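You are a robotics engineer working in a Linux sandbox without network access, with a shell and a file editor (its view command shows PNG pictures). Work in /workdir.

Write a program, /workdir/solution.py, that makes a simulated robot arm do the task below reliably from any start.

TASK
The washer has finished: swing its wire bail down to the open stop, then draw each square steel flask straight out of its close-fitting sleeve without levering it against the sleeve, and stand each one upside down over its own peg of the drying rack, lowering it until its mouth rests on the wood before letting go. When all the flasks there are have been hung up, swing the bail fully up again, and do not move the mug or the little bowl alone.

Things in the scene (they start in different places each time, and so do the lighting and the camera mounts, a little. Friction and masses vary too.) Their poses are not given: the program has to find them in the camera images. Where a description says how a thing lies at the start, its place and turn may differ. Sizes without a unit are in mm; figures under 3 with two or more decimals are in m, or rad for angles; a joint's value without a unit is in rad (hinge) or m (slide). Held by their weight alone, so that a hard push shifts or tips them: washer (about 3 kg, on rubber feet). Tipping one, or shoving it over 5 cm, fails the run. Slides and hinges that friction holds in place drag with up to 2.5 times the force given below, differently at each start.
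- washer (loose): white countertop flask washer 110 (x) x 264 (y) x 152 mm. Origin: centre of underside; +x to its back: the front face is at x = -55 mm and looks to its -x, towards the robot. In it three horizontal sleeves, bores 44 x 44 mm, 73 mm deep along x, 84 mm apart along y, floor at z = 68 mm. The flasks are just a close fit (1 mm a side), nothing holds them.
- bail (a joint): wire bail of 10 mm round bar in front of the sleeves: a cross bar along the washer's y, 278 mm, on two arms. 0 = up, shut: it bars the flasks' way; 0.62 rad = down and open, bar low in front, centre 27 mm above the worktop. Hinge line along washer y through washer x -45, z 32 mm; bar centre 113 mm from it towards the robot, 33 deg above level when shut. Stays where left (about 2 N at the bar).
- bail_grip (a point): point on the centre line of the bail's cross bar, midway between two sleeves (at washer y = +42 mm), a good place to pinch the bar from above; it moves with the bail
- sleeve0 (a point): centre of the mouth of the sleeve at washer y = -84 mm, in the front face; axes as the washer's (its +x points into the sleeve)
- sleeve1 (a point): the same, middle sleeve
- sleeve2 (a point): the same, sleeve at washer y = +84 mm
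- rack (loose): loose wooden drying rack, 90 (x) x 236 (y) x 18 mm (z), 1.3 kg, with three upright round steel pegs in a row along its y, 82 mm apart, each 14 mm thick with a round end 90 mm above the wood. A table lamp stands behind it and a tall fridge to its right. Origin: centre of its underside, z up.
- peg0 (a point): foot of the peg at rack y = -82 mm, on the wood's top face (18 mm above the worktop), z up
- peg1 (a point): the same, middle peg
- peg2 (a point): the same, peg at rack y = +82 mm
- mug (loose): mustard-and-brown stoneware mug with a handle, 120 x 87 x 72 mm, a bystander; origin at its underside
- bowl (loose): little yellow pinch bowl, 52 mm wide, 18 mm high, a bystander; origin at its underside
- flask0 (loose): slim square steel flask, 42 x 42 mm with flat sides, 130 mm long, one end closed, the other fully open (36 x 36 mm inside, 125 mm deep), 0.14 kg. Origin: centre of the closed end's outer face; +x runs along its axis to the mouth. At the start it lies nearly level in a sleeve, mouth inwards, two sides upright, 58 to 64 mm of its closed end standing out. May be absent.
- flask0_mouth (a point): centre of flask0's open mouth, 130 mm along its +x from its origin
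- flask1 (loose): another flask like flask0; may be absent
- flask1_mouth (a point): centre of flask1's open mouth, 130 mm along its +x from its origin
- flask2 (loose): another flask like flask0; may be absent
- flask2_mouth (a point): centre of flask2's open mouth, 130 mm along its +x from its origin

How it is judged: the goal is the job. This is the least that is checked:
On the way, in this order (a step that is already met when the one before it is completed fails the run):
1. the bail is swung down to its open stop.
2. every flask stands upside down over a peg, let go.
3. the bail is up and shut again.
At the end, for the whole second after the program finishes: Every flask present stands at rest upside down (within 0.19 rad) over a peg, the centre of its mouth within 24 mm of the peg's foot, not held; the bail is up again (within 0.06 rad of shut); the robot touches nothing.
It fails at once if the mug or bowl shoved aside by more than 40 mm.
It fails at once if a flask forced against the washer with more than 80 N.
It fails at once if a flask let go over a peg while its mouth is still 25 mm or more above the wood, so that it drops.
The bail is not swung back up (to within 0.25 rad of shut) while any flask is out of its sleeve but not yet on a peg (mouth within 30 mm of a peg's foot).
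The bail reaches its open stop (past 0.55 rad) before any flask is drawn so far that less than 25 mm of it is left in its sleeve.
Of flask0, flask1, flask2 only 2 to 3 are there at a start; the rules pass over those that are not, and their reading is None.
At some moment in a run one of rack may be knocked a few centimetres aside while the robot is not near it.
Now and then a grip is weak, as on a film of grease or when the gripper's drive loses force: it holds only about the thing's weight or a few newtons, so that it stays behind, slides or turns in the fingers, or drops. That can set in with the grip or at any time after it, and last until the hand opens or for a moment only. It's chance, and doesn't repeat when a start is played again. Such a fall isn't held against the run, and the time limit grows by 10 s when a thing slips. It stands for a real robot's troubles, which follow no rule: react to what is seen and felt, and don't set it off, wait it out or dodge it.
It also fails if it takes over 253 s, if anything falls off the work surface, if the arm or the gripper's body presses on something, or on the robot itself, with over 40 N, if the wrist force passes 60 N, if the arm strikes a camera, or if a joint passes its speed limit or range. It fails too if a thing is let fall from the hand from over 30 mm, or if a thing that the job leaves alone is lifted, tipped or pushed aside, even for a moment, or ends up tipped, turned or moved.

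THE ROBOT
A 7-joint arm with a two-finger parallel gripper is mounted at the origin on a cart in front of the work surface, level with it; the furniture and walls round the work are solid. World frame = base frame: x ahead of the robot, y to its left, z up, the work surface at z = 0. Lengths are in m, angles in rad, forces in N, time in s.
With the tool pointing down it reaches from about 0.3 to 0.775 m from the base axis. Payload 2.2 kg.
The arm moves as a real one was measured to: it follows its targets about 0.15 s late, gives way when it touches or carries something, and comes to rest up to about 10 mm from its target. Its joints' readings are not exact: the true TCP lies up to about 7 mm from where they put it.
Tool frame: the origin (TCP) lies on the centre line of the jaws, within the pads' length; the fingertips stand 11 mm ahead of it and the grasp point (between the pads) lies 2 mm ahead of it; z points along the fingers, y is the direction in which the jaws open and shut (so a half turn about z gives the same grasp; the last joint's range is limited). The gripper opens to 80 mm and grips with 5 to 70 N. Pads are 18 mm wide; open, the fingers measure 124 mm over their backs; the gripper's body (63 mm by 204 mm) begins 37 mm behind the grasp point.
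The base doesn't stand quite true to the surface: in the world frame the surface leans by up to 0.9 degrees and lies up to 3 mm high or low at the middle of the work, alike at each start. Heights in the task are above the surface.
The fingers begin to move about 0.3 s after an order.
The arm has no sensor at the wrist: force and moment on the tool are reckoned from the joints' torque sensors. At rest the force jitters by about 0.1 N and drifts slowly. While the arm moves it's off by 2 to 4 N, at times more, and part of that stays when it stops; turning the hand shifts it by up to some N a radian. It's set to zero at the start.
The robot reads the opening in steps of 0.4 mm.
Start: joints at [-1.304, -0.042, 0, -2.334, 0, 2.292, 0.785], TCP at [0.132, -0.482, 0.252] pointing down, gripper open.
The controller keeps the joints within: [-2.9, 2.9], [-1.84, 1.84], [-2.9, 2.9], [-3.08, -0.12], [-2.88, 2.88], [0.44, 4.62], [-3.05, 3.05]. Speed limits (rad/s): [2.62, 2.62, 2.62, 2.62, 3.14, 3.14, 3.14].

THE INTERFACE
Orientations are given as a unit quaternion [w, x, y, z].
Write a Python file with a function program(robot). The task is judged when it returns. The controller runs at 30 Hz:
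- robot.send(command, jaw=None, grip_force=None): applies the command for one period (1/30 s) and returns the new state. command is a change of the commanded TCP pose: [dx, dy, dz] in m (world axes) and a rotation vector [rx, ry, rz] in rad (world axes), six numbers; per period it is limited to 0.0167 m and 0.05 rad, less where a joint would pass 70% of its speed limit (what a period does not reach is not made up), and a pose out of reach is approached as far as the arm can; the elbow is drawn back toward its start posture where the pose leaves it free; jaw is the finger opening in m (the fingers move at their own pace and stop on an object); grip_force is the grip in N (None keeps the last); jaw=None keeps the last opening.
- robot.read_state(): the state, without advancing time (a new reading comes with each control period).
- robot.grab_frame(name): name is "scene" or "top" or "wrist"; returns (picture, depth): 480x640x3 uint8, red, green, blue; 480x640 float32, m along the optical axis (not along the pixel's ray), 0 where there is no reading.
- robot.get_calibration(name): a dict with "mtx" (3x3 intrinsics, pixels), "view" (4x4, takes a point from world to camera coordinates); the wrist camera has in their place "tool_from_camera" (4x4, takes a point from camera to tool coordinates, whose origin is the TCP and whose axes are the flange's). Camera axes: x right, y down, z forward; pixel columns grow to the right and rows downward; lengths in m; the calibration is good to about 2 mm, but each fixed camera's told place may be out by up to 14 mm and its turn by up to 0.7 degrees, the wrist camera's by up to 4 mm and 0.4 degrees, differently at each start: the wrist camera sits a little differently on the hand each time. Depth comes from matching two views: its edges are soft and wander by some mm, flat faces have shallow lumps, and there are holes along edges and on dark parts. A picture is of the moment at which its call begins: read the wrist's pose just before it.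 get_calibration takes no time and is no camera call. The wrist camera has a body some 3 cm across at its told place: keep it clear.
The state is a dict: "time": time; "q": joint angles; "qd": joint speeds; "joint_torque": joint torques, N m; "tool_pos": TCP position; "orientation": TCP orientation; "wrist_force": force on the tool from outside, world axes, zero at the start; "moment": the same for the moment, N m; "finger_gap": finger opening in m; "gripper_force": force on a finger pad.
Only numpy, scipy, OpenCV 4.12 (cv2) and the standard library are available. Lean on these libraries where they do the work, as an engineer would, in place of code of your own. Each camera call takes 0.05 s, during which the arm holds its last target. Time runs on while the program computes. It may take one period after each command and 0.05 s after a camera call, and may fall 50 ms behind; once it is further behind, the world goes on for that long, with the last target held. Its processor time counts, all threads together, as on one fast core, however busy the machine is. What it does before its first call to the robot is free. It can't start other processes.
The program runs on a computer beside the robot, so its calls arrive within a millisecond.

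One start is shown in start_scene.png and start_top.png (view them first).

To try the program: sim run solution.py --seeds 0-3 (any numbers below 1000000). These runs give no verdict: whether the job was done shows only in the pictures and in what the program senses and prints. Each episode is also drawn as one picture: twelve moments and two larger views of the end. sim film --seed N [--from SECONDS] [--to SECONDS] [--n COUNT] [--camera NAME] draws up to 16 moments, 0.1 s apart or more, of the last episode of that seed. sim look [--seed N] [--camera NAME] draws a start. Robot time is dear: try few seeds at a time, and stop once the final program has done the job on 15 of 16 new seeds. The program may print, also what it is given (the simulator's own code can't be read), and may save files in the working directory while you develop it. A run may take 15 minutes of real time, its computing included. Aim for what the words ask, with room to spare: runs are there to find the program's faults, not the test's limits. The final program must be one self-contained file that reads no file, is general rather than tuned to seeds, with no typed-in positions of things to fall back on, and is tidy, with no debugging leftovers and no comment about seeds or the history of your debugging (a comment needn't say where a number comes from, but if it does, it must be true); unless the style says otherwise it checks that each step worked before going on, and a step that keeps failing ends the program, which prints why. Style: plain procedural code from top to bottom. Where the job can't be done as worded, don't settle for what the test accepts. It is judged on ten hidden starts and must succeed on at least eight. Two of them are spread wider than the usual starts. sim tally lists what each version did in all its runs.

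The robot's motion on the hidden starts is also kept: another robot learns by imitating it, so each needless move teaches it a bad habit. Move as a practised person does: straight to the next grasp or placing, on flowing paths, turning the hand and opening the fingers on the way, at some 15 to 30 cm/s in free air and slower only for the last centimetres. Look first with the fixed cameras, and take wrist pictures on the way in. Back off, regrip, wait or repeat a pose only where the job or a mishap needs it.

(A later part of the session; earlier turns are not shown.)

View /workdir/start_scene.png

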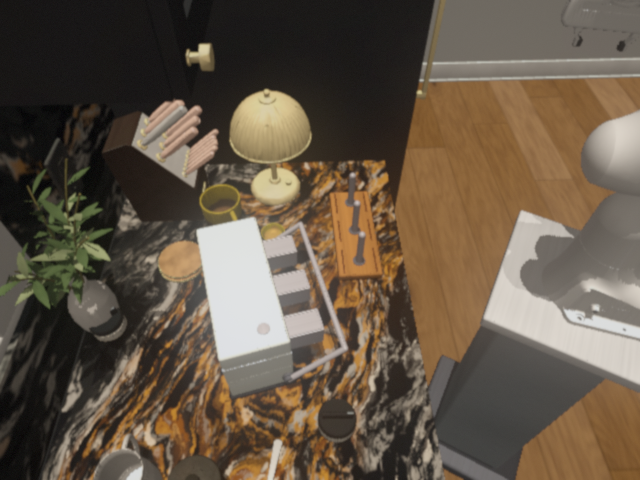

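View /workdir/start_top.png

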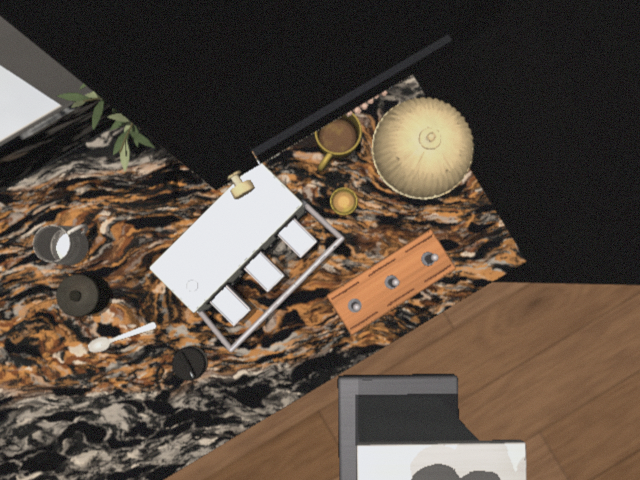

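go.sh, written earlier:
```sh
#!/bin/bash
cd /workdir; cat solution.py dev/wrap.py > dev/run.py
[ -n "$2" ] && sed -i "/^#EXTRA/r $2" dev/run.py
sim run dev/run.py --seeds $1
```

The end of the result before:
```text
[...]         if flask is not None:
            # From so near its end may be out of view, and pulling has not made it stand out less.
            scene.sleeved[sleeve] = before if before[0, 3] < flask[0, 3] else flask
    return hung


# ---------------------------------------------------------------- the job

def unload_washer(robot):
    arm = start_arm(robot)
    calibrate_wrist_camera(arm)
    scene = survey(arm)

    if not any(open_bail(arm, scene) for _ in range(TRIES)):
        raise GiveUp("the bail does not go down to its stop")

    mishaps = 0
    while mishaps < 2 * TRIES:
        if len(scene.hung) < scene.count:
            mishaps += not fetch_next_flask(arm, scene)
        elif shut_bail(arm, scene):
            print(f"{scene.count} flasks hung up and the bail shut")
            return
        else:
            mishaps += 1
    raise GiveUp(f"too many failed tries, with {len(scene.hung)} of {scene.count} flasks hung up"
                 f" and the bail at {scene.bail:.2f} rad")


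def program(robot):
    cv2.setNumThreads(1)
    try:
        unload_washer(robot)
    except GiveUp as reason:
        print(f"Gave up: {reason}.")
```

```bash
cd /workdir && dev/go.sh 102,14,105,103 2>&1 | tail -60
```

```text
seed 102: ran (55.31 s, 3.01 s of it while the program computed)
  peaks (forces smoothed over 0.04 s; joint_speed as a share of its limit): {'wrist_N': 11.74, 'joint_speed': 0.58}
  printed:
    no room for the hand beside the free peg; moving a hung flask there from above
    the grip on the flask has failed
    3 flasks hung up and the bail shut
    log 54
seed 14: ran (55.07 s, 2.75 s of it while the program computed)
  peaks (forces smoothed over 0.04 s; joint_speed as a share of its limit): {'wrist_N': 9.89, 'joint_speed': 0.61}
  printed:
    the peg is not as planned
    no room for the hand beside the free peg; moving a hung flask there from above
    3 flasks hung up and the bail shut
    log 56
seed 105: ran (36.23 s, 1.66 s of it while the program computed)
  peaks (forces smoothed over 0.04 s; joint_speed as a share of its limit): {'wrist_N': 12.2, 'joint_speed': 0.56}
  printed:
    the grip on the flask has failed
    2 flasks hung up and the bail shut
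    log 53
seed 103: ran (49.88 s, 2.21 s of it while the program computed)
  peaks (forces smoothed over 0.04 s; joint_speed as a share of its limit): {'wrist_N': 13.04, 'joint_speed': 0.58}
  printed:
    the grip on the flask has failed
    the rack has moved by 21 mm
    the grip on the flask has failed
    3 flasks hung up and the bail shut
    log 55
seed 14 drawn, picture: /workdir/pics/film_98_14.png
seed 102 drawn, picture: /workdir/pics/film_98_102.png
seed 103 drawn, picture: /workdir/pics/film_98_103.png
seed 105 drawn, picture: /workdir/pics/film_98_105.png
4 run
```

View /workdir/pics/film_98_102.png

View /workdir/pics/film_98_14.png

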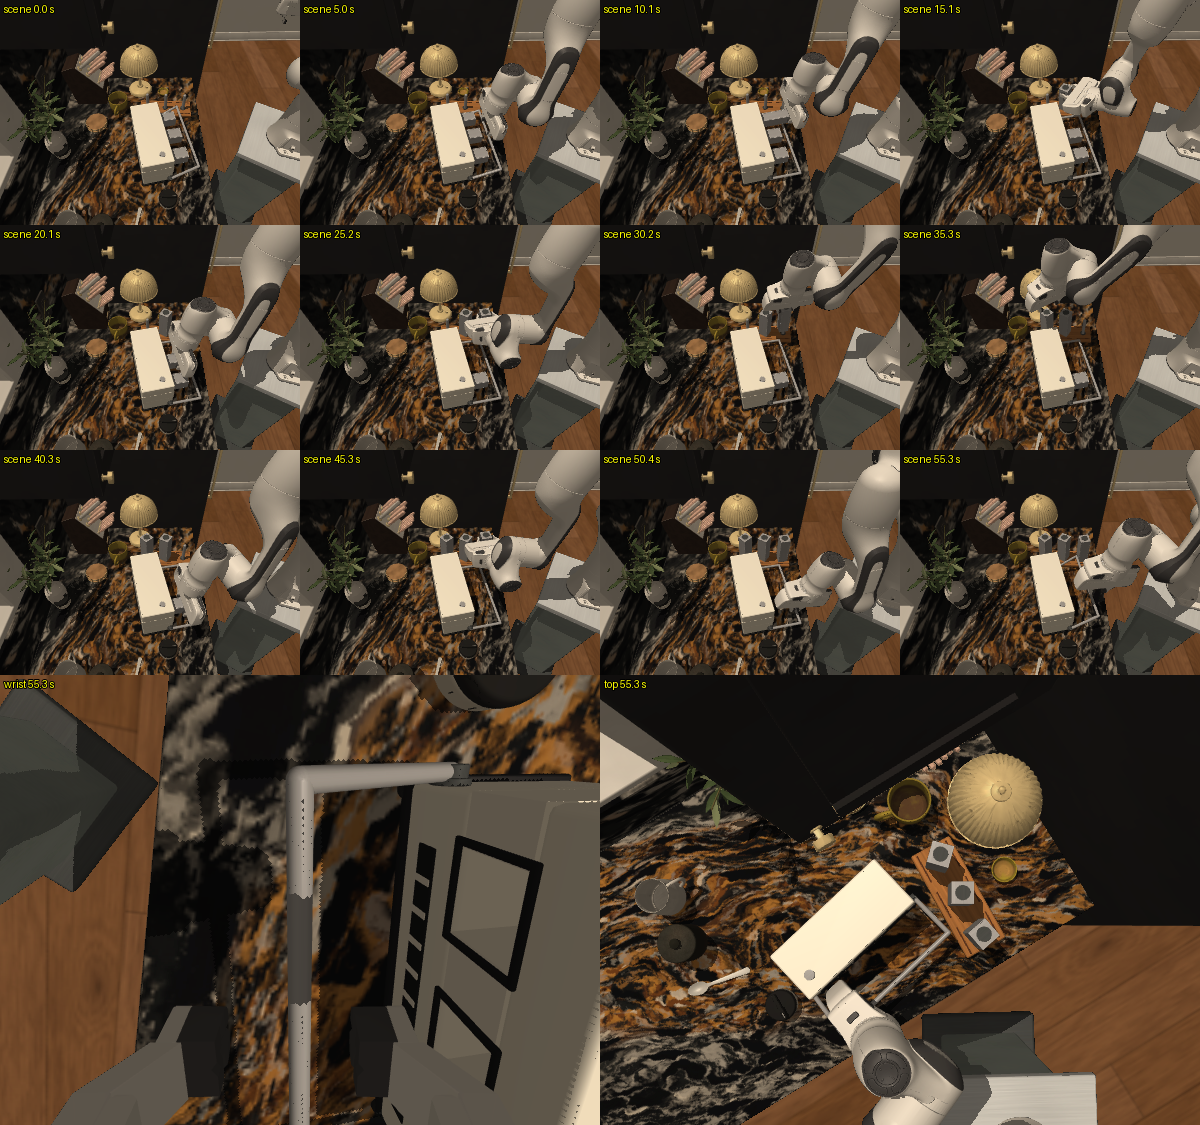

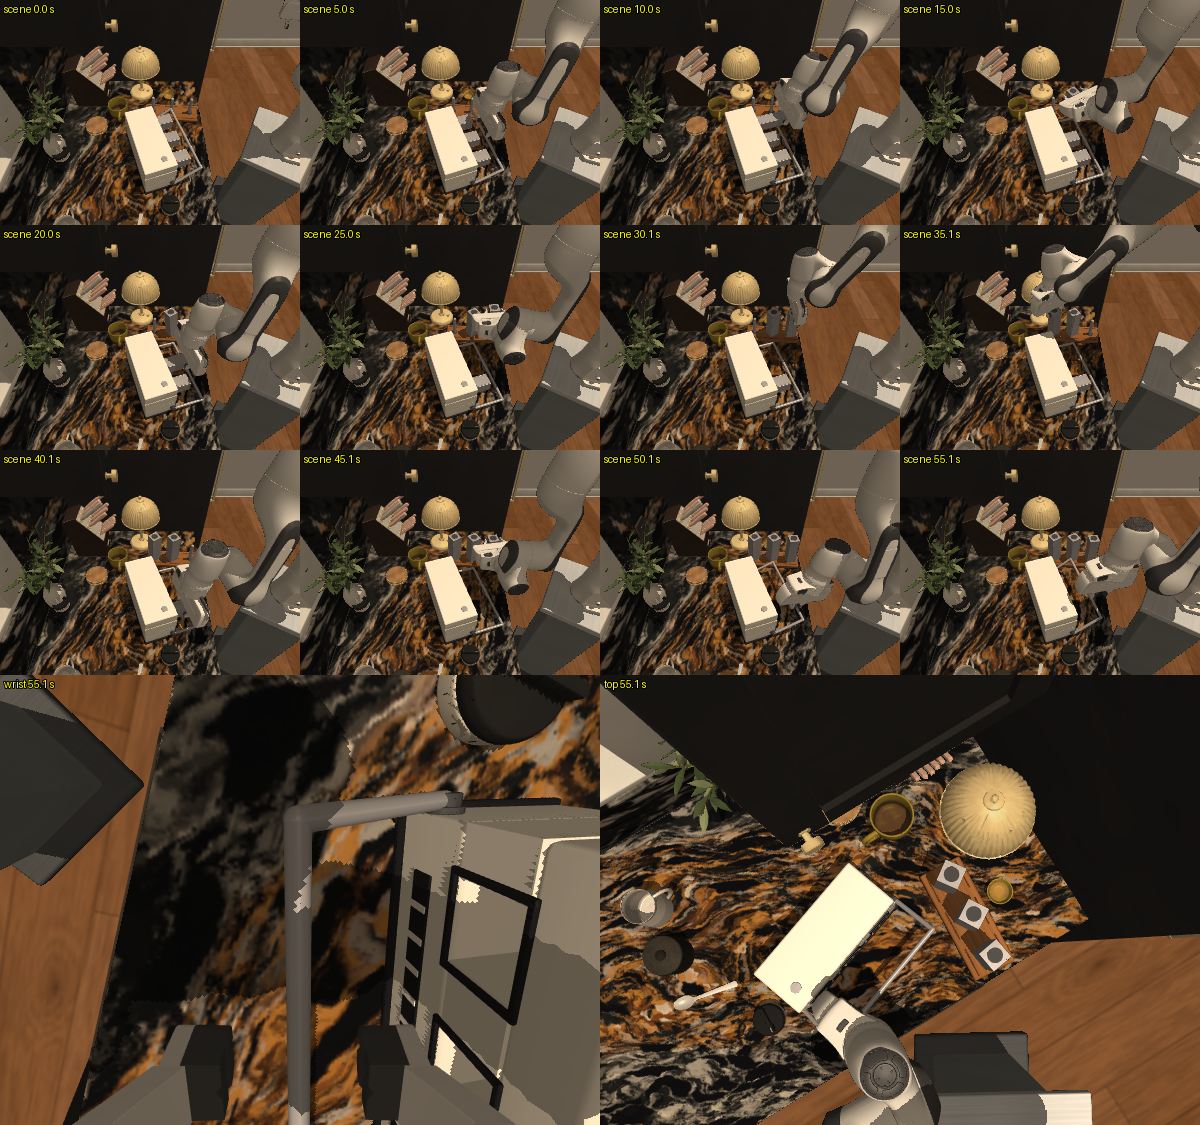

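```bash
cd /workdir && cat dev/weak.py; python dev/weak.py "range(53,57)"; cat dev/show.py; cat dev/wrap.py; for n in 53 54 55 56; do echo == $n; cat data/run$n.txt | head -60; done
```

```text
import sys,pickle,numpy as np
sys.path.insert(0,'/workdir'); import solution as S
for k in eval(sys.argv[1]):
    try: L=pickle.load(open(f'data/run{k}.pkl','rb'))
    except Exception: continue
    st=L['steps']; t=np.array([s[2]['time'] for s in st]); gf=np.array([s[2]['gripper_force'] for s in st]); gap=np.array([s[2]['finger_gap'] for s in st]); jaw=np.array([s[1] for s in st]); P=np.array([s[2]['tool_pos'] for s in st])
    closed=(jaw==0); i=0; out=[]
    while i<len(t):
        if not closed[i]: i+=1; continue
        j=i
        while j<len(t) and closed[j]: j+=1
        c=np.flatnonzero(gf[i:j]>2)
        if len(c):
            a=i+c[0]+2; full=60 if gap[min(a,j-1)]>.02 else 18; w=np.flatnonzero(gf[a:j]<.7*full)+a
            if len(w): out.append('  grip %.1f-%.1f (%d) weak %.2f..%.2f f %.1f moved %.0f->%.0f mm endgap %.0f'%(t[a],t[j-1],full,t[w[0]]-t[a],t[w[-1]]-t[a],np.median(gf[w]),1e3*np.linalg.norm(P[w[0]]-P[a]),1e3*np.linalg.norm(P[w[-1]]-P[a]),gap[j-1]*1e3))
        i=j
    try: txt=open(f'data/run{k}.txt').read().split('\n')
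    except Exception: txt=[]
    print(k,[l.split('-')[0].strip()+l.split()[-1] for l in txt if ' carry' in l and ('lost' in l or 'turned' in l)]); print('\n'.join(out)) if out else 0
53 ['20.5lost']
  grip 20.6-20.8 (60) weak 0.13..0.23 f 12.2 moved 0->0 mm endgap 42
54 ['38.4lost']
  grip 38.5-38.7 (60) weak 0.13..0.23 f 13.4 moved 0->1 mm endgap 42
55 ['30.1lost', '32.4lost']
  grip 30.1-30.6 (60) weak 0.37..0.47 f 14.2 moved 5->13 mm endgap 42
  grip 32.5-32.7 (60) weak 0.13..0.23 f 5.5 moved 0->1 mm endgap 42
56 []
import sys,pickle,numpy as np,cv2
sys.path.insert(0,'/workdir'); import solution as S
np.set_printoptions(precision=1,suppress=True,linewidth=200)
from ld import load; L=load(sys.argv[1])
if len(sys.argv)>2:
    a,b=float(sys.argv[2]),float(sys.argv[3]); n=int(sys.argv[4]) if len(sys.argv)>4 else 1; W=L['scene'].washer
    for c,jaw,s,pose,sag in [x for x in L['steps'] if a<=x[2]['time']<=b][::n]:
        print('%5.2f'%s['time'],'ref',S.to_local(W,pose[:3])*1e3,'at',S.to_local(W,s['tool_pos'])*1e3,np.degrees(S.hand_pose(S.tool_frame(s),pose[3])[3:]),'sag',sag[:3]@W[:3,:3]*1e3,'F',s['wrist_force']@W[:3,:3],'gap %.1f/%.0f gf %.1f'%(s['finger_gap']*1e3,jaw*1e3,s['gripper_force']))
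else:
    ims=[]
    for n,s,(rgb,d) in L['frames'][3:]:
        im=cv2.resize(rgb[...,::-1],(400,300),interpolation=cv2.INTER_AREA); cv2.putText(im,'%s %.1f'%(n,s['time']),(5,20),0,.7,(0,255,0),2); ims.append(im)
    while len(ims)%5: ims.append(ims[0]*0)
    cv2.imwrite('pics/hm.png',np.vstack([np.hstack(ims[i:i+5]) for i in range(0,len(ims),5)]))

# ======== dev recorder
import pickle as _pk, os as _os, time as _tm, traceback as _tb
_prog = program
_LOG = dict(steps=[], frames=[], calls=[], marks=[])
class _Proxy:
    def __init__(s, r): s.r = r
    def send(s, c, jaw=None, grip_force=None):
        if _HOOK: jaw, grip_force = _HOOK(s, jaw, grip_force)
        st = s.r.send(c, jaw=jaw, grip_force=grip_force); _LOG['steps'].append((np.array(c), jaw, st, _ARM[0].pose.copy(), _ARM[0].sag.copy())); return st
    def read_state(s): return s.r.read_state()
    def grab_frame(s, n):
        st = s.r.read_state(); f = s.r.grab_frame(n); _LOG['frames'].append((n, st, f)); return f
    def get_calibration(s, n): return s.r.get_calibration(n)
_ARM = [None]; _HOOK = None; _R = [None]; _SC = [None]; _PHASE = ['']
def _t(): return _ARM[0].state['time'] if _ARM[0] else 0
def _trace(name, show, before=False):
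    if name not in globals(): return
    f = globals()[name]
    def g(*a, **k):
        t0 = _tm.process_time(); ts = _t(); _LOG['marks'].append((ts, name))
        if before: _PHASE[0] = name
        r = f(*a, **k)
        if name == 'start_arm': _ARM[0] = r
        if name == 'survey': _SC[0] = r
        _LOG['calls'].append('%5.1f-%5.1f w%3.0f %s [%.0fms] %s' % (ts, _t(), _tm.time() - _W0, name, 1e3 * (_tm.process_time() - t0), show(a, r))); return r
    globals()[name] = g
def _p(T): return '%.1f %.1f %.1f y%.2f' % (*(T[:3, 3] * 1e3), np.degrees(heading(T)))
_trace('start_arm', lambda a, r: '')
_trace('survey', lambda a, r: 'W %s R %s %s' % (_p(r.washer), _p(r.rack), list(r.sleeved)))
_trace('see_washer', lambda a, r: '%s %s' % (r, _p(a[0].washer)))
_trace('see_rack', lambda a, r: '%s %s' % (r, _p(a[0].rack)))
_trace('check_rack', lambda a, r: '%s %s' % (r, _p(a[1].rack)))
_trace('see_bail', lambda a, r: '%s %.3f' % (r, a[0].bail))
_trace('see_sleeve', lambda a, r: None if r is None else _p(r) + ' dip %.1f' % np.degrees(-r[2, 0]))
_trace('see_held', lambda a, r: None if r is None else '%.1f %.1f %.1f' % (np.degrees(r[0]), r[1] * 1e3, r[2] * 1e3))
_trace('plan_grasp', lambda a, r: None if r is None else 'lean %.0f pegs %s' % (np.degrees(r[0]), a[3]))
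_trace('plan_carry', lambda a, r: 'peg %d yaw %.0f' % (r[0], np.degrees(r[1][-1, 3])))
for _n in ('open_bail', 'shut_bail', 'hang_flask', 'find_lost_flask', 'move_to'): _trace(_n, lambda a, r: r, True)
_trace('lower_onto_peg', lambda a, r: '%s h %.1f F %s' % (r, (a[0].state['tool_pos'][2] - a[2][-1][2]) * 1e3, np.round(force(a[0]), 1)), True)
_trace('reach_for_flask', lambda a, r: 'miss %s' % np.round(miss(a[0]) * 1e3), True)
_trace('carry', lambda a, r: r[0], True)
for _n in ('spot_fallen_flask', 'see_loose_flask', 'mouth_first'): _trace(_n, lambda a, r: None if r is None else _p(r) + ' axis %s' % np.round(r[:3, 0], 2))
_trace("peg_outside", lambda a, r: r); _trace("peg_order", lambda a, r: r)
_trace('best_route', lambda a, r: 'cost %.1f' % r[2]); _trace('hanging_costs', lambda a, r: '%d %s' % (a[5], np.round(r))); _W0 = _tm.time()
#EXTRA
def program(robot):
    try: _prog(_Proxy(robot))
    except Exception: print(_tb.format_exc()[-1500:])
    finally:
        _LOG['cal'] = {n: robot.get_calibration(n) for n in ('top', 'scene', 'wrist')}
        _LOG['camera'] = _ARM[0].camera; _LOG['scene'] = _SC[0]
        k = 0
        while True:
            try: fd = _os.open('/workdir/data/run%d.pkl' % k, _os.O_CREAT | _os.O_EXCL | _os.O_WRONLY); break
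            except FileExistsError: k += 1
        open('/workdir/data/run%d.txt' % k, 'w').write('\n'.join(_LOG['calls']) + '\n'); print('log', k)
        _LOG['frames'] = [(n, st, (cv2.imencode('.jpg', f[0])[1], cv2.imencode('.png', (np.clip(f[1], 0, 6) * 1e4).astype(np.uint16))[1])) for n, st, f in _LOG['frames']]
        _LOG['scene'].grid = _LOG['scene'].grid.astype(np.float16)
        _pk.dump(_LOG, _os.fdopen(fd, 'wb'))
== 53
  0.0-  0.0 w  1 start_arm [2ms] 
  0.0-  0.0 w  2 survey [633ms] W 567.3 410.6 0.0 y38.05 R 503.6 78.3 0.0 y33.19 [0, 2]
  0.0-  0.0 w  3 best_route [217ms] cost 8.5
  4.2-  4.2 w 12 see_washer [32ms] True 566.6 402.6 5.0 y38.70
  4.2-  4.2 w 12 see_rack [8ms] True 506.5 67.7 3.0 y33.04
  4.6-  4.6 w 15 see_washer [24ms] True 566.3 402.4 4.7 y38.70
  6.3-  6.3 w 19 see_bail [4ms] True 0.620
  0.0-  6.3 w 19 open_bail [979ms] True
  6.3-  6.3 w 19 peg_order [72ms] [1, 2, 0]
  6.3-  6.3 w 19 hanging_costs [144ms] 1 [7. 6. 5. 5. 6.]
  6.3-  6.3 w 19 best_route [256ms] cost 10.1
  6.3-  6.3 w 19 plan_grasp [403ms] lean 25 pegs [1, 2, 0]
  7.8-  7.8 w 23 see_washer [24ms] True 563.9 403.0 3.7 y38.88
  7.8-  7.8 w 23 see_sleeve [4ms] -113.2 -84.0 87.3 y0.00 dip -1.6
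  6.3-  8.7 w 24 reach_for_flask [277ms] miss [ 4.  1. -2.  1. -5.  6.]
  8.9-  8.9 w 28 check_rack [62ms] True 506.5 67.7 3.0 y33.04
  8.9-  8.9 w 28 best_route [260ms] cost 7.6
  8.9-  8.9 w 28 plan_carry [275ms] peg 1 yaw 167
 11.0- 11.0 w 35 see_held [14ms] 24.8 16.4 0.6
 11.0- 11.0 w 35 see_rack [4ms] True 506.5 67.7 3.0 y33.04
 11.7- 11.7 w 38 see_held [12ms] 24.8 16.4 0.5
 11.7- 11.7 w 38 see_rack [0ms] True 507.5 67.0 2.6 y32.73
 13.3- 13.3 w 42 see_held [12ms] 24.5 16.4 0.6
 13.3- 13.3 w 42 see_rack [4ms] True 507.5 67.0 2.6 y32.73
  9.3- 13.6 w 43 carry [667ms] arrived
 13.6- 13.6 w 46 check_rack [77ms] True 507.5 67.0 2.6 y32.73
 15.2- 15.2 w 50 peg_outside [30ms] False
 15.2- 15.2 w 52 check_rack [67ms] True 507.5 67.0 2.6 y32.73
 13.6- 15.2 w 52 lower_onto_peg [360ms] True h -2.2 F [-6.2 -4.1  4.3]
  8.7- 15.2 w 52 hang_flask [1416ms] True
 15.4- 15.4 w 52 peg_order [17ms] [2, 0]
 15.4- 15.4 w 52 hanging_costs [151ms] 2 [  5.   5.   4.   5. 107.]
 15.4- 15.4 w 52 best_route [255ms] cost 12.3
 15.4- 15.4 w 52 plan_grasp [410ms] lean 25 pegs [2, 0]
 19.2- 19.2 w 62 see_washer [40ms] True 565.9 404.1 4.9 y38.58
 19.2- 19.2 w 62 see_sleeve [0ms] -113.7 84.0 87.3 y0.00 dip -1.6
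 15.4- 19.9 w 63 reach_for_flask [706ms] miss [  3.   0.  -0.   7.   4. -13.]
 20.2- 20.2 w 67 check_rack [103ms] True 507.5 67.0 2.6 y32.73
 20.2- 20.2 w 67 best_route [346ms] cost 5.9
 20.2- 20.2 w 67 plan_carry [366ms] peg 2 yaw 87
 20.5- 20.7 w 70 carry [109ms] lost
 19.9- 20.8 w 70 hang_flask [632ms] False
 21.5- 21.5 w 74 see_sleeve [0ms] -106.1 84.0 87.0 y0.00 dip -1.7
 21.5- 21.5 w 74 peg_order [24ms] [2, 0]
 21.5- 22.0 w 75 reach_for_flask [64ms] miss [-1.  2.  0. -2. -3.  1.]
 22.3- 22.3 w 79 check_rack [64ms] True 507.5 67.0 2.6 y32.73
 22.3- 22.3 w 79 best_route [295ms] cost 5.9
 22.3- 22.3 w 79 plan_carry [310ms] peg 2 yaw 87
 24.3- 24.3 w 85 see_held [23ms] 25.0 17.6 -1.4
 24.3- 24.3 w 85 see_rack [4ms] True 507.5 67.0 2.6 y32.73
 25.3- 25.3 w 89 see_held [12ms] 24.9 17.6 -1.3
 25.3- 25.3 w 89 see_rack [4ms] True 507.0 68.0 2.0 y32.73
 25.7- 25.7 w 92 see_held [12ms] 25.0 17.6 -1.2
 25.7- 25.7 w 92 see_rack [0ms] True 507.0 68.0 2.0 y32.73
 22.6- 26.0 w 92 carry [572ms] arrived
 26.0- 26.0 w 95 check_rack [62ms] True 507.0 68.0 2.0 y32.73
 27.7- 27.7 w 99 peg_outside [17ms] False
 27.7- 27.7 w102 check_rack [64ms] True 507.0 68.0 2.0 y32.73
 26.0- 27.7 w102 lower_onto_peg [308ms] True h -2.7 F [-2.8 -0.4 -0.3]
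 22.0- 27.7 w102 hang_flask [1298ms] True
== 54
  0.0-  0.0 w  1 start_arm [4ms] 
  0.0-  0.0 w  2 survey [620ms] W 462.3 338.4 0.0 y40.90 R 514.8 110.7 0.0 y-63.94 [0, 1, 2]
  0.0-  0.0 w  3 best_route [208ms] cost 9.2
  3.8-  3.8 w 11 see_washer [35ms] True 462.4 332.8 1.4 y41.99
  3.8-  3.8 w 11 see_rack [8ms] True 514.1 106.7 2.4 y-62.59
  4.1-  4.1 w 12 see_washer [20ms] True 462.5 332.8 1.5 y41.95
  5.9-  5.9 w 16 see_bail [2ms] True 0.620
  0.0-  5.9 w 16 open_bail [919ms] True
  5.9-  5.9 w 16 peg_order [99ms] [2, 1, 0]
  5.9-  5.9 w 16 hanging_costs [164ms] 2 [518. 397. 417. 301. 170.]
  5.9-  5.9 w 16 best_route [275ms] cost 56.6
  5.9-  5.9 w 16 hanging_costs [239ms] 1 [ 9. 11.  9.  9.  9.]
  5.9-  5.9 w 17 best_route [354ms] cost 15.8
  5.9-  5.9 w 17 plan_grasp [1037ms] lean 10 pegs [1, 2, 0]
  7.6-  7.6 w 20 see_washer [24ms] True 462.5 331.7 0.9 y42.03
  7.6-  7.6 w 20 see_sleeve [0ms] -115.4 -84.0 87.7 y0.00 dip -1.6
  5.9-  8.2 w 21 reach_for_flask [263ms] miss [-0. -2.  1. -3.  6. -1.]
  8.5-  8.5 w 23 check_rack [60ms] True 514.1 106.7 2.4 y-62.59
  8.5-  8.5 w 23 best_route [244ms] cost 10.8
  8.5-  8.5 w 23 plan_carry [260ms] peg 1 yaw 178
 10.4- 10.4 w 27 see_held [11ms] 10.5 19.0 -0.7
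 10.4- 10.4 w 27 see_rack [4ms] True 514.2 106.8 1.8 y-62.57
 11.1- 11.1 w 28 see_held [15ms] 10.5 19.0 -0.6
 11.1- 11.1 w 28 see_rack [0ms] True 514.7 106.5 1.4 y-62.54
 13.0- 13.0 w 32 see_held [11ms] 10.3 19.0 -0.6
 13.0- 13.0 w 32 see_rack [0ms] True 514.7 106.5 1.4 y-62.54
  8.8- 13.3 w 32 carry [621ms] arrived
 13.3- 13.3 w 33 check_rack [68ms] True 514.7 106.5 1.4 y-62.54
 14.9- 14.9 w 37 peg_outside [23ms] False
 14.9- 14.9 w 38 check_rack [105ms] True 514.7 106.5 1.4 y-62.54
 13.3- 14.9 w 38 lower_onto_peg [354ms] True h -1.1 F [ 1.3 -0.4  0.3]
  8.2- 14.9 w 38 hang_flask [1337ms] True
 15.0- 15.0 w 38 peg_order [47ms] [0, 2]
 15.0- 15.0 w 38 hanging_costs [220ms] 0 [  6.  11.  11. 112. 393.]
 15.0- 15.0 w 38 best_route [275ms] cost 16.3
 15.0- 15.0 w 38 plan_grasp [499ms] lean 10 pegs [0, 2]
 18.9- 18.9 w 45 see_washer [44ms] True 462.1 333.8 1.7 y41.94
 18.9- 18.9 w 45 see_sleeve [0ms] -116.5 0.0 87.7 y0.00 dip -1.8
 15.0- 19.6 w 47 reach_for_flask [570ms] miss [ 1.  1. -0.  1.  0. -5.]
 19.8- 19.8 w 48 check_rack [79ms] True 514.7 106.5 1.4 y-62.54
 19.8- 19.8 w 49 best_route [228ms] cost 7.7
 19.8- 19.8 w 49 plan_carry [244ms] peg 0 yaw 131
 21.8- 21.8 w 53 see_held [16ms] 10.0 16.2 -1.1
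 21.8- 21.8 w 53 see_rack [0ms] True 514.7 106.5 1.4 y-62.54
 22.9- 22.9 w 56 see_held [23ms] 10.2 16.2 -1.0
 22.9- 22.9 w 56 see_rack [4ms] True 514.5 108.1 0.5 y-62.54
 23.7- 23.7 w 58 see_held [19ms] 10.1 16.2 -1.0
 23.7- 23.7 w 58 see_rack [4ms] True 514.5 108.1 0.5 y-62.54
 20.2- 24.0 w 58 carry [657ms] arrived
 24.0- 24.0 w 60 check_rack [62ms] True 514.5 108.1 0.5 y-62.54
 25.7- 25.7 w 66 peg_outside [14ms] False
 25.7- 25.7 w 67 check_rack [70ms] True 514.5 108.1 0.5 y-62.54
 24.0- 25.7 w 67 lower_onto_peg [353ms] True h -3.2 F [-0.7  1.3  1.7]
 19.6- 25.7 w 67 hang_flask [1379ms] True
 25.8- 25.8 w 67 peg_order [0ms] [2]
 25.8- 25.8 w 67 hanging_costs [204ms] 2 [511. 967. 424. 806. 592.]
 25.8- 25.8 w 67 best_route [265ms] cost 58.7
 25.8- 25.8 w 67 plan_grasp [481ms] None
 25.8- 25.8 w 67 peg_order [24ms] [2, 0]
 25.8- 25.8 w 68 hanging_costs [355ms] 2 [129.  10.   6.   6.  81.  11.   7.   7. 323. 103.   8.   8. 497.  11.
== 55
  0.0-  0.0 w  1 start_arm [2ms] 
  0.0-  0.0 w  2 survey [658ms] W 512.8 354.7 0.0 y26.72 R 519.5 23.3 0.0 y14.15 [0, 1, 2]
  0.0-  0.0 w  3 best_route [227ms] cost 9.7
  4.0-  4.0 w 11 see_washer [45ms] True 518.0 346.3 3.1 y26.39
  4.0-  4.0 w 11 see_rack [4ms] True 525.8 10.9 3.1 y13.54
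  4.3-  4.3 w 12 see_washer [26ms] True 517.8 346.5 2.8 y26.41
  6.1-  6.1 w 16 see_bail [4ms] True 0.620
  0.0-  6.1 w 16 open_bail [961ms] True
  6.1-  6.1 w 16 peg_order [91ms] [0, 1, 2]
  6.1-  6.1 w 16 hanging_costs [151ms] 0 [  7.   6.   7.  15. 115.]
  6.1-  6.1 w 16 best_route [331ms] cost 12.8
  6.1-  6.1 w 16 plan_grasp [491ms] lean 17 pegs [0, 1, 2]
  7.6-  7.6 w 20 see_washer [24ms] True 517.2 346.6 2.8 y26.88
  7.6-  7.6 w 20 see_sleeve [4ms] -112.6 -84.0 87.3 y0.00 dip -1.8
  6.1-  8.2 w 20 reach_for_flask [254ms] miss [-2. -0. -3.  2.  3.  3.]
  8.5-  8.5 w 22 check_rack [61ms] True 525.8 10.9 3.1 y13.54
  8.5-  8.5 w 22 best_route [228ms] cost 7.8
  8.5-  8.5 w 22 plan_carry [243ms] peg 0 yaw 139
 10.5- 10.5 w 26 see_held [14ms] 17.2 15.1 -0.7
 10.5- 10.5 w 26 see_rack [0ms] True 525.8 10.9 3.1 y13.54
 11.8- 11.8 w 29 see_held [14ms] 17.2 15.1 -0.6
 11.8- 11.8 w 29 see_rack [4ms] True 527.2 10.0 2.9 y13.36
 12.6- 12.6 w 32 see_held [10ms] 17.0 15.1 -0.6
 12.6- 12.6 w 32 see_rack [4ms] True 527.2 10.0 2.9 y13.36
  8.8- 12.9 w 32 carry [561ms] arrived
 12.9- 12.9 w 34 check_rack [96ms] True 527.2 10.0 2.9 y13.36
 14.6- 14.6 w 38 peg_outside [32ms] False
 14.6- 14.6 w 39 check_rack [68ms] True 527.2 10.0 2.9 y13.36
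 12.9- 14.6 w 39 lower_onto_peg [369ms] True h -2.5 F [-5.3 -2.6  0.6]
  8.2- 14.6 w 39 hang_flask [1276ms] True
 14.7- 14.7 w 39 peg_order [32ms] [1, 2]
 14.7- 14.7 w 40 hanging_costs [168ms] 1 [  7.   6.   6.  10. 114.]
 14.7- 14.7 w 40 best_route [284ms] cost 14.7
 14.7- 14.7 w 40 plan_grasp [455ms] lean 17 pegs [1, 2]
 18.3- 18.3 w 46 see_washer [35ms] True 517.6 346.5 2.9 y26.26
 18.3- 18.3 w 46 see_sleeve [0ms] -114.0 0.0 87.4 y0.00 dip -1.7
 14.7- 19.0 w 47 reach_for_flask [526ms] miss [  2.   1.  -2.   4.  -0. -19.]
 19.2- 19.2 w 50 check_rack [93ms] True 527.2 10.0 2.9 y13.36
 19.2- 19.2 w 50 best_route [370ms] cost 7.6
 19.2- 19.2 w 50 plan_carry [398ms] peg 1 yaw 131
 21.2- 21.2 w 58 see_held [18ms] 17.2 15.4 -0.8
 21.2- 21.2 w 58 see_rack [0ms] True 527.2 10.0 2.9 y13.36
 22.5- 22.5 w 61 see_held [20ms] 17.0 15.4 -0.8
 22.5- 22.5 w 61 see_rack [0ms] True 527.2 11.0 2.4 y13.32
 23.3- 23.3 w 64 see_held [20ms] 17.1 15.4 -0.7
 23.3- 23.3 w 64 see_rack [4ms] True 527.2 11.0 2.4 y13.32
 19.6- 23.5 w 65 carry [704ms] arrived
 23.5- 23.5 w 66 check_rack [90ms] True 527.2 11.0 2.4 y13.32
 25.1- 25.1 w 71 peg_outside [35ms] False
 25.1- 25.1 w 73 check_rack [85ms] True 527.2 11.0 2.4 y13.32
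 23.5- 25.1 w 73 lower_onto_peg [408ms] True h -1.7 F [-8.1 -1.5  7. ]
 19.0- 25.1 w 73 hang_flask [1650ms] True
 25.3- 25.3 w 73 peg_order [0ms] [2]
 25.3- 25.3 w 73 hanging_costs [216ms] 2 [6. 5. 6. 6. 8.]
 25.3- 25.3 w 74 best_route [383ms] cost 13.5
 25.3- 25.3 w 74 plan_grasp [609ms] lean 17 pegs [2]
 28.8- 28.8 w 80 see_washer [20ms] True 517.7 346.0 2.8 y26.19
 28.8- 28.8 w 80 see_sleeve [0ms] -112.2 84.0 87.5 y0.00 dip -1.6
 25.3- 29.5 w 81 reach_for_flask [506ms] miss [  2.   0.  -1.   2.  -1. -14.]
 29.7- 29.7 w 82 check_rack [62ms] True 527.2 11.0 2.4 y13.32
== 56
  0.0-  0.0 w  2 start_arm [3ms] 
  0.0-  0.0 w  7 survey [796ms] W 462.3 357.2 0.0 y48.67 R 487.8 110.8 0.0 y-63.44 [0, 1, 2]
  0.0-  0.0 w  7 best_route [232ms] cost 9.7
  3.9-  3.9 w 14 see_washer [36ms] True 469.1 346.0 2.9 y48.70
  3.9-  3.9 w 14 see_rack [4ms] True 494.7 101.5 2.9 y-63.59
  4.2-  4.2 w 15 see_washer [19ms] True 469.1 346.0 2.7 y48.62
  6.0-  6.0 w 19 see_bail [4ms] True 0.620
  0.0-  6.0 w 19 open_bail [946ms] True
  6.0-  6.0 w 19 peg_order [92ms] [2, 1, 0]
  6.0-  6.0 w 19 hanging_costs [144ms] 2 [295.  80.  19.  12.   9.]
  6.0-  6.0 w 19 best_route [256ms] cost 26.1
  6.0-  6.0 w 19 hanging_costs [148ms] 1 [ 7.  6. 10.  7.  9.]
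  6.0-  6.0 w 20 best_route [239ms] cost 12.1
  6.0-  6.0 w 20 plan_grasp [793ms] lean 17 pegs [1, 2, 0]
  7.6-  7.6 w 23 see_washer [24ms] True 468.9 345.6 2.0 y48.54
  7.6-  7.6 w 23 see_sleeve [0ms] -117.4 -84.0 86.9 y0.00 dip -1.8
  6.0-  8.2 w 24 reach_for_flask [239ms] miss [ 0. -1. -2. 14.  2.  7.]
  8.5-  8.5 w 25 check_rack [60ms] True 494.7 101.5 2.9 y-63.59
  8.5-  8.5 w 25 best_route [236ms] cost 7.6
  8.5-  8.5 w 25 plan_carry [256ms] peg 1 yaw 152
 10.4- 10.4 w 30 see_held [15ms] 17.1 14.1 -3.3
 10.4- 10.4 w 30 see_rack [4ms] True 495.0 100.3 1.7 y-63.59
 11.1- 11.1 w 32 see_held [11ms] 17.0 14.1 -3.4
 11.1- 11.1 w 32 see_rack [0ms] True 495.5 100.1 3.1 y-63.73
 12.4- 12.4 w 34 see_held [10ms] 16.9 14.1 -3.3
 12.4- 12.4 w 34 see_rack [4ms] True 495.5 100.1 3.1 y-63.73
  8.8- 12.7 w 35 carry [541ms] arrived
 12.7- 12.7 w 36 check_rack [68ms] True 495.5 100.1 3.1 y-63.73
 14.3- 14.3 w 39 peg_outside [16ms] False
 14.3- 14.3 w 41 check_rack [64ms] True 495.5 100.1 3.1 y-63.73
 12.7- 14.3 w 41 lower_onto_peg [321ms] True h -1.6 F [ 1.6  2.3 -1.4]
  8.2- 14.3 w 41 hang_flask [1218ms] True
 14.5- 14.5 w 41 peg_order [36ms] [0, 2]
 14.5- 14.5 w 41 hanging_costs [167ms] 0 [  5.   7.   8.   9. 108.]
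 14.5- 14.5 w 41 best_route [299ms] cost 13.8
 14.5- 14.5 w 41 plan_grasp [470ms] lean 10 pegs [0, 2]
 17.9- 17.9 w 48 see_washer [23ms] True 469.0 346.9 2.8 y48.62
 17.9- 17.9 w 48 see_sleeve [0ms] -111.4 0.0 87.3 y0.00 dip -1.6
 14.5- 18.6 w 49 reach_for_flask [522ms] miss [  2.   0.  -0.   3.   2. -11.]
 18.8- 18.8 w 50 check_rack [75ms] True 495.5 100.1 3.1 y-63.73
 18.8- 18.8 w 51 best_route [303ms] cost 6.7
 18.8- 18.8 w 51 plan_carry [315ms] peg 0 yaw 129
 20.8- 20.8 w 59 see_held [20ms] 9.9 15.8 -1.7
 20.8- 20.8 w 59 see_rack [4ms] True 495.5 100.1 3.1 y-63.73
 21.8- 21.8 w 63 see_held [24ms] 10.1 15.8 -1.6
 21.8- 21.8 w 63 see_rack [4ms] False 502.1 77.9 1.3 y-63.73
 19.2- 21.8 w 63 carry [537ms] rack
 22.0- 22.0 w 64 check_rack [98ms] True 502.1 77.9 1.3 y-63.73
 22.0- 22.0 w 65 best_route [358ms] cost 5.4
 22.0- 22.0 w 65 plan_carry [410ms] peg 0 yaw 124
 22.8- 22.8 w 67 see_held [24ms] 10.0 15.8 -1.6
 22.8- 22.8 w 67 see_rack [4ms] True 502.5 77.5 1.9 y-63.73
 22.9- 22.9 w 69 see_held [23ms] 10.0 15.8 -1.6
 22.9- 22.9 w 69 see_rack [1ms] True 502.7 78.0 2.0 y-63.73
 23.9- 23.9 w 72 see_held [15ms] 9.9 15.8 -1.6
 23.9- 23.9 w 72 see_rack [4ms] True 502.7 78.0 2.0 y-63.73
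 22.0- 24.1 w 72 carry [451ms] arrived
 24.1- 24.1 w 73 check_rack [75ms] True 502.7 78.0 2.0 y-63.73
 25.9- 25.9 w 77 peg_outside [20ms] False
 25.9- 25.9 w 78 check_rack [65ms] True 502.7 78.0 2.0 y-63.73
```

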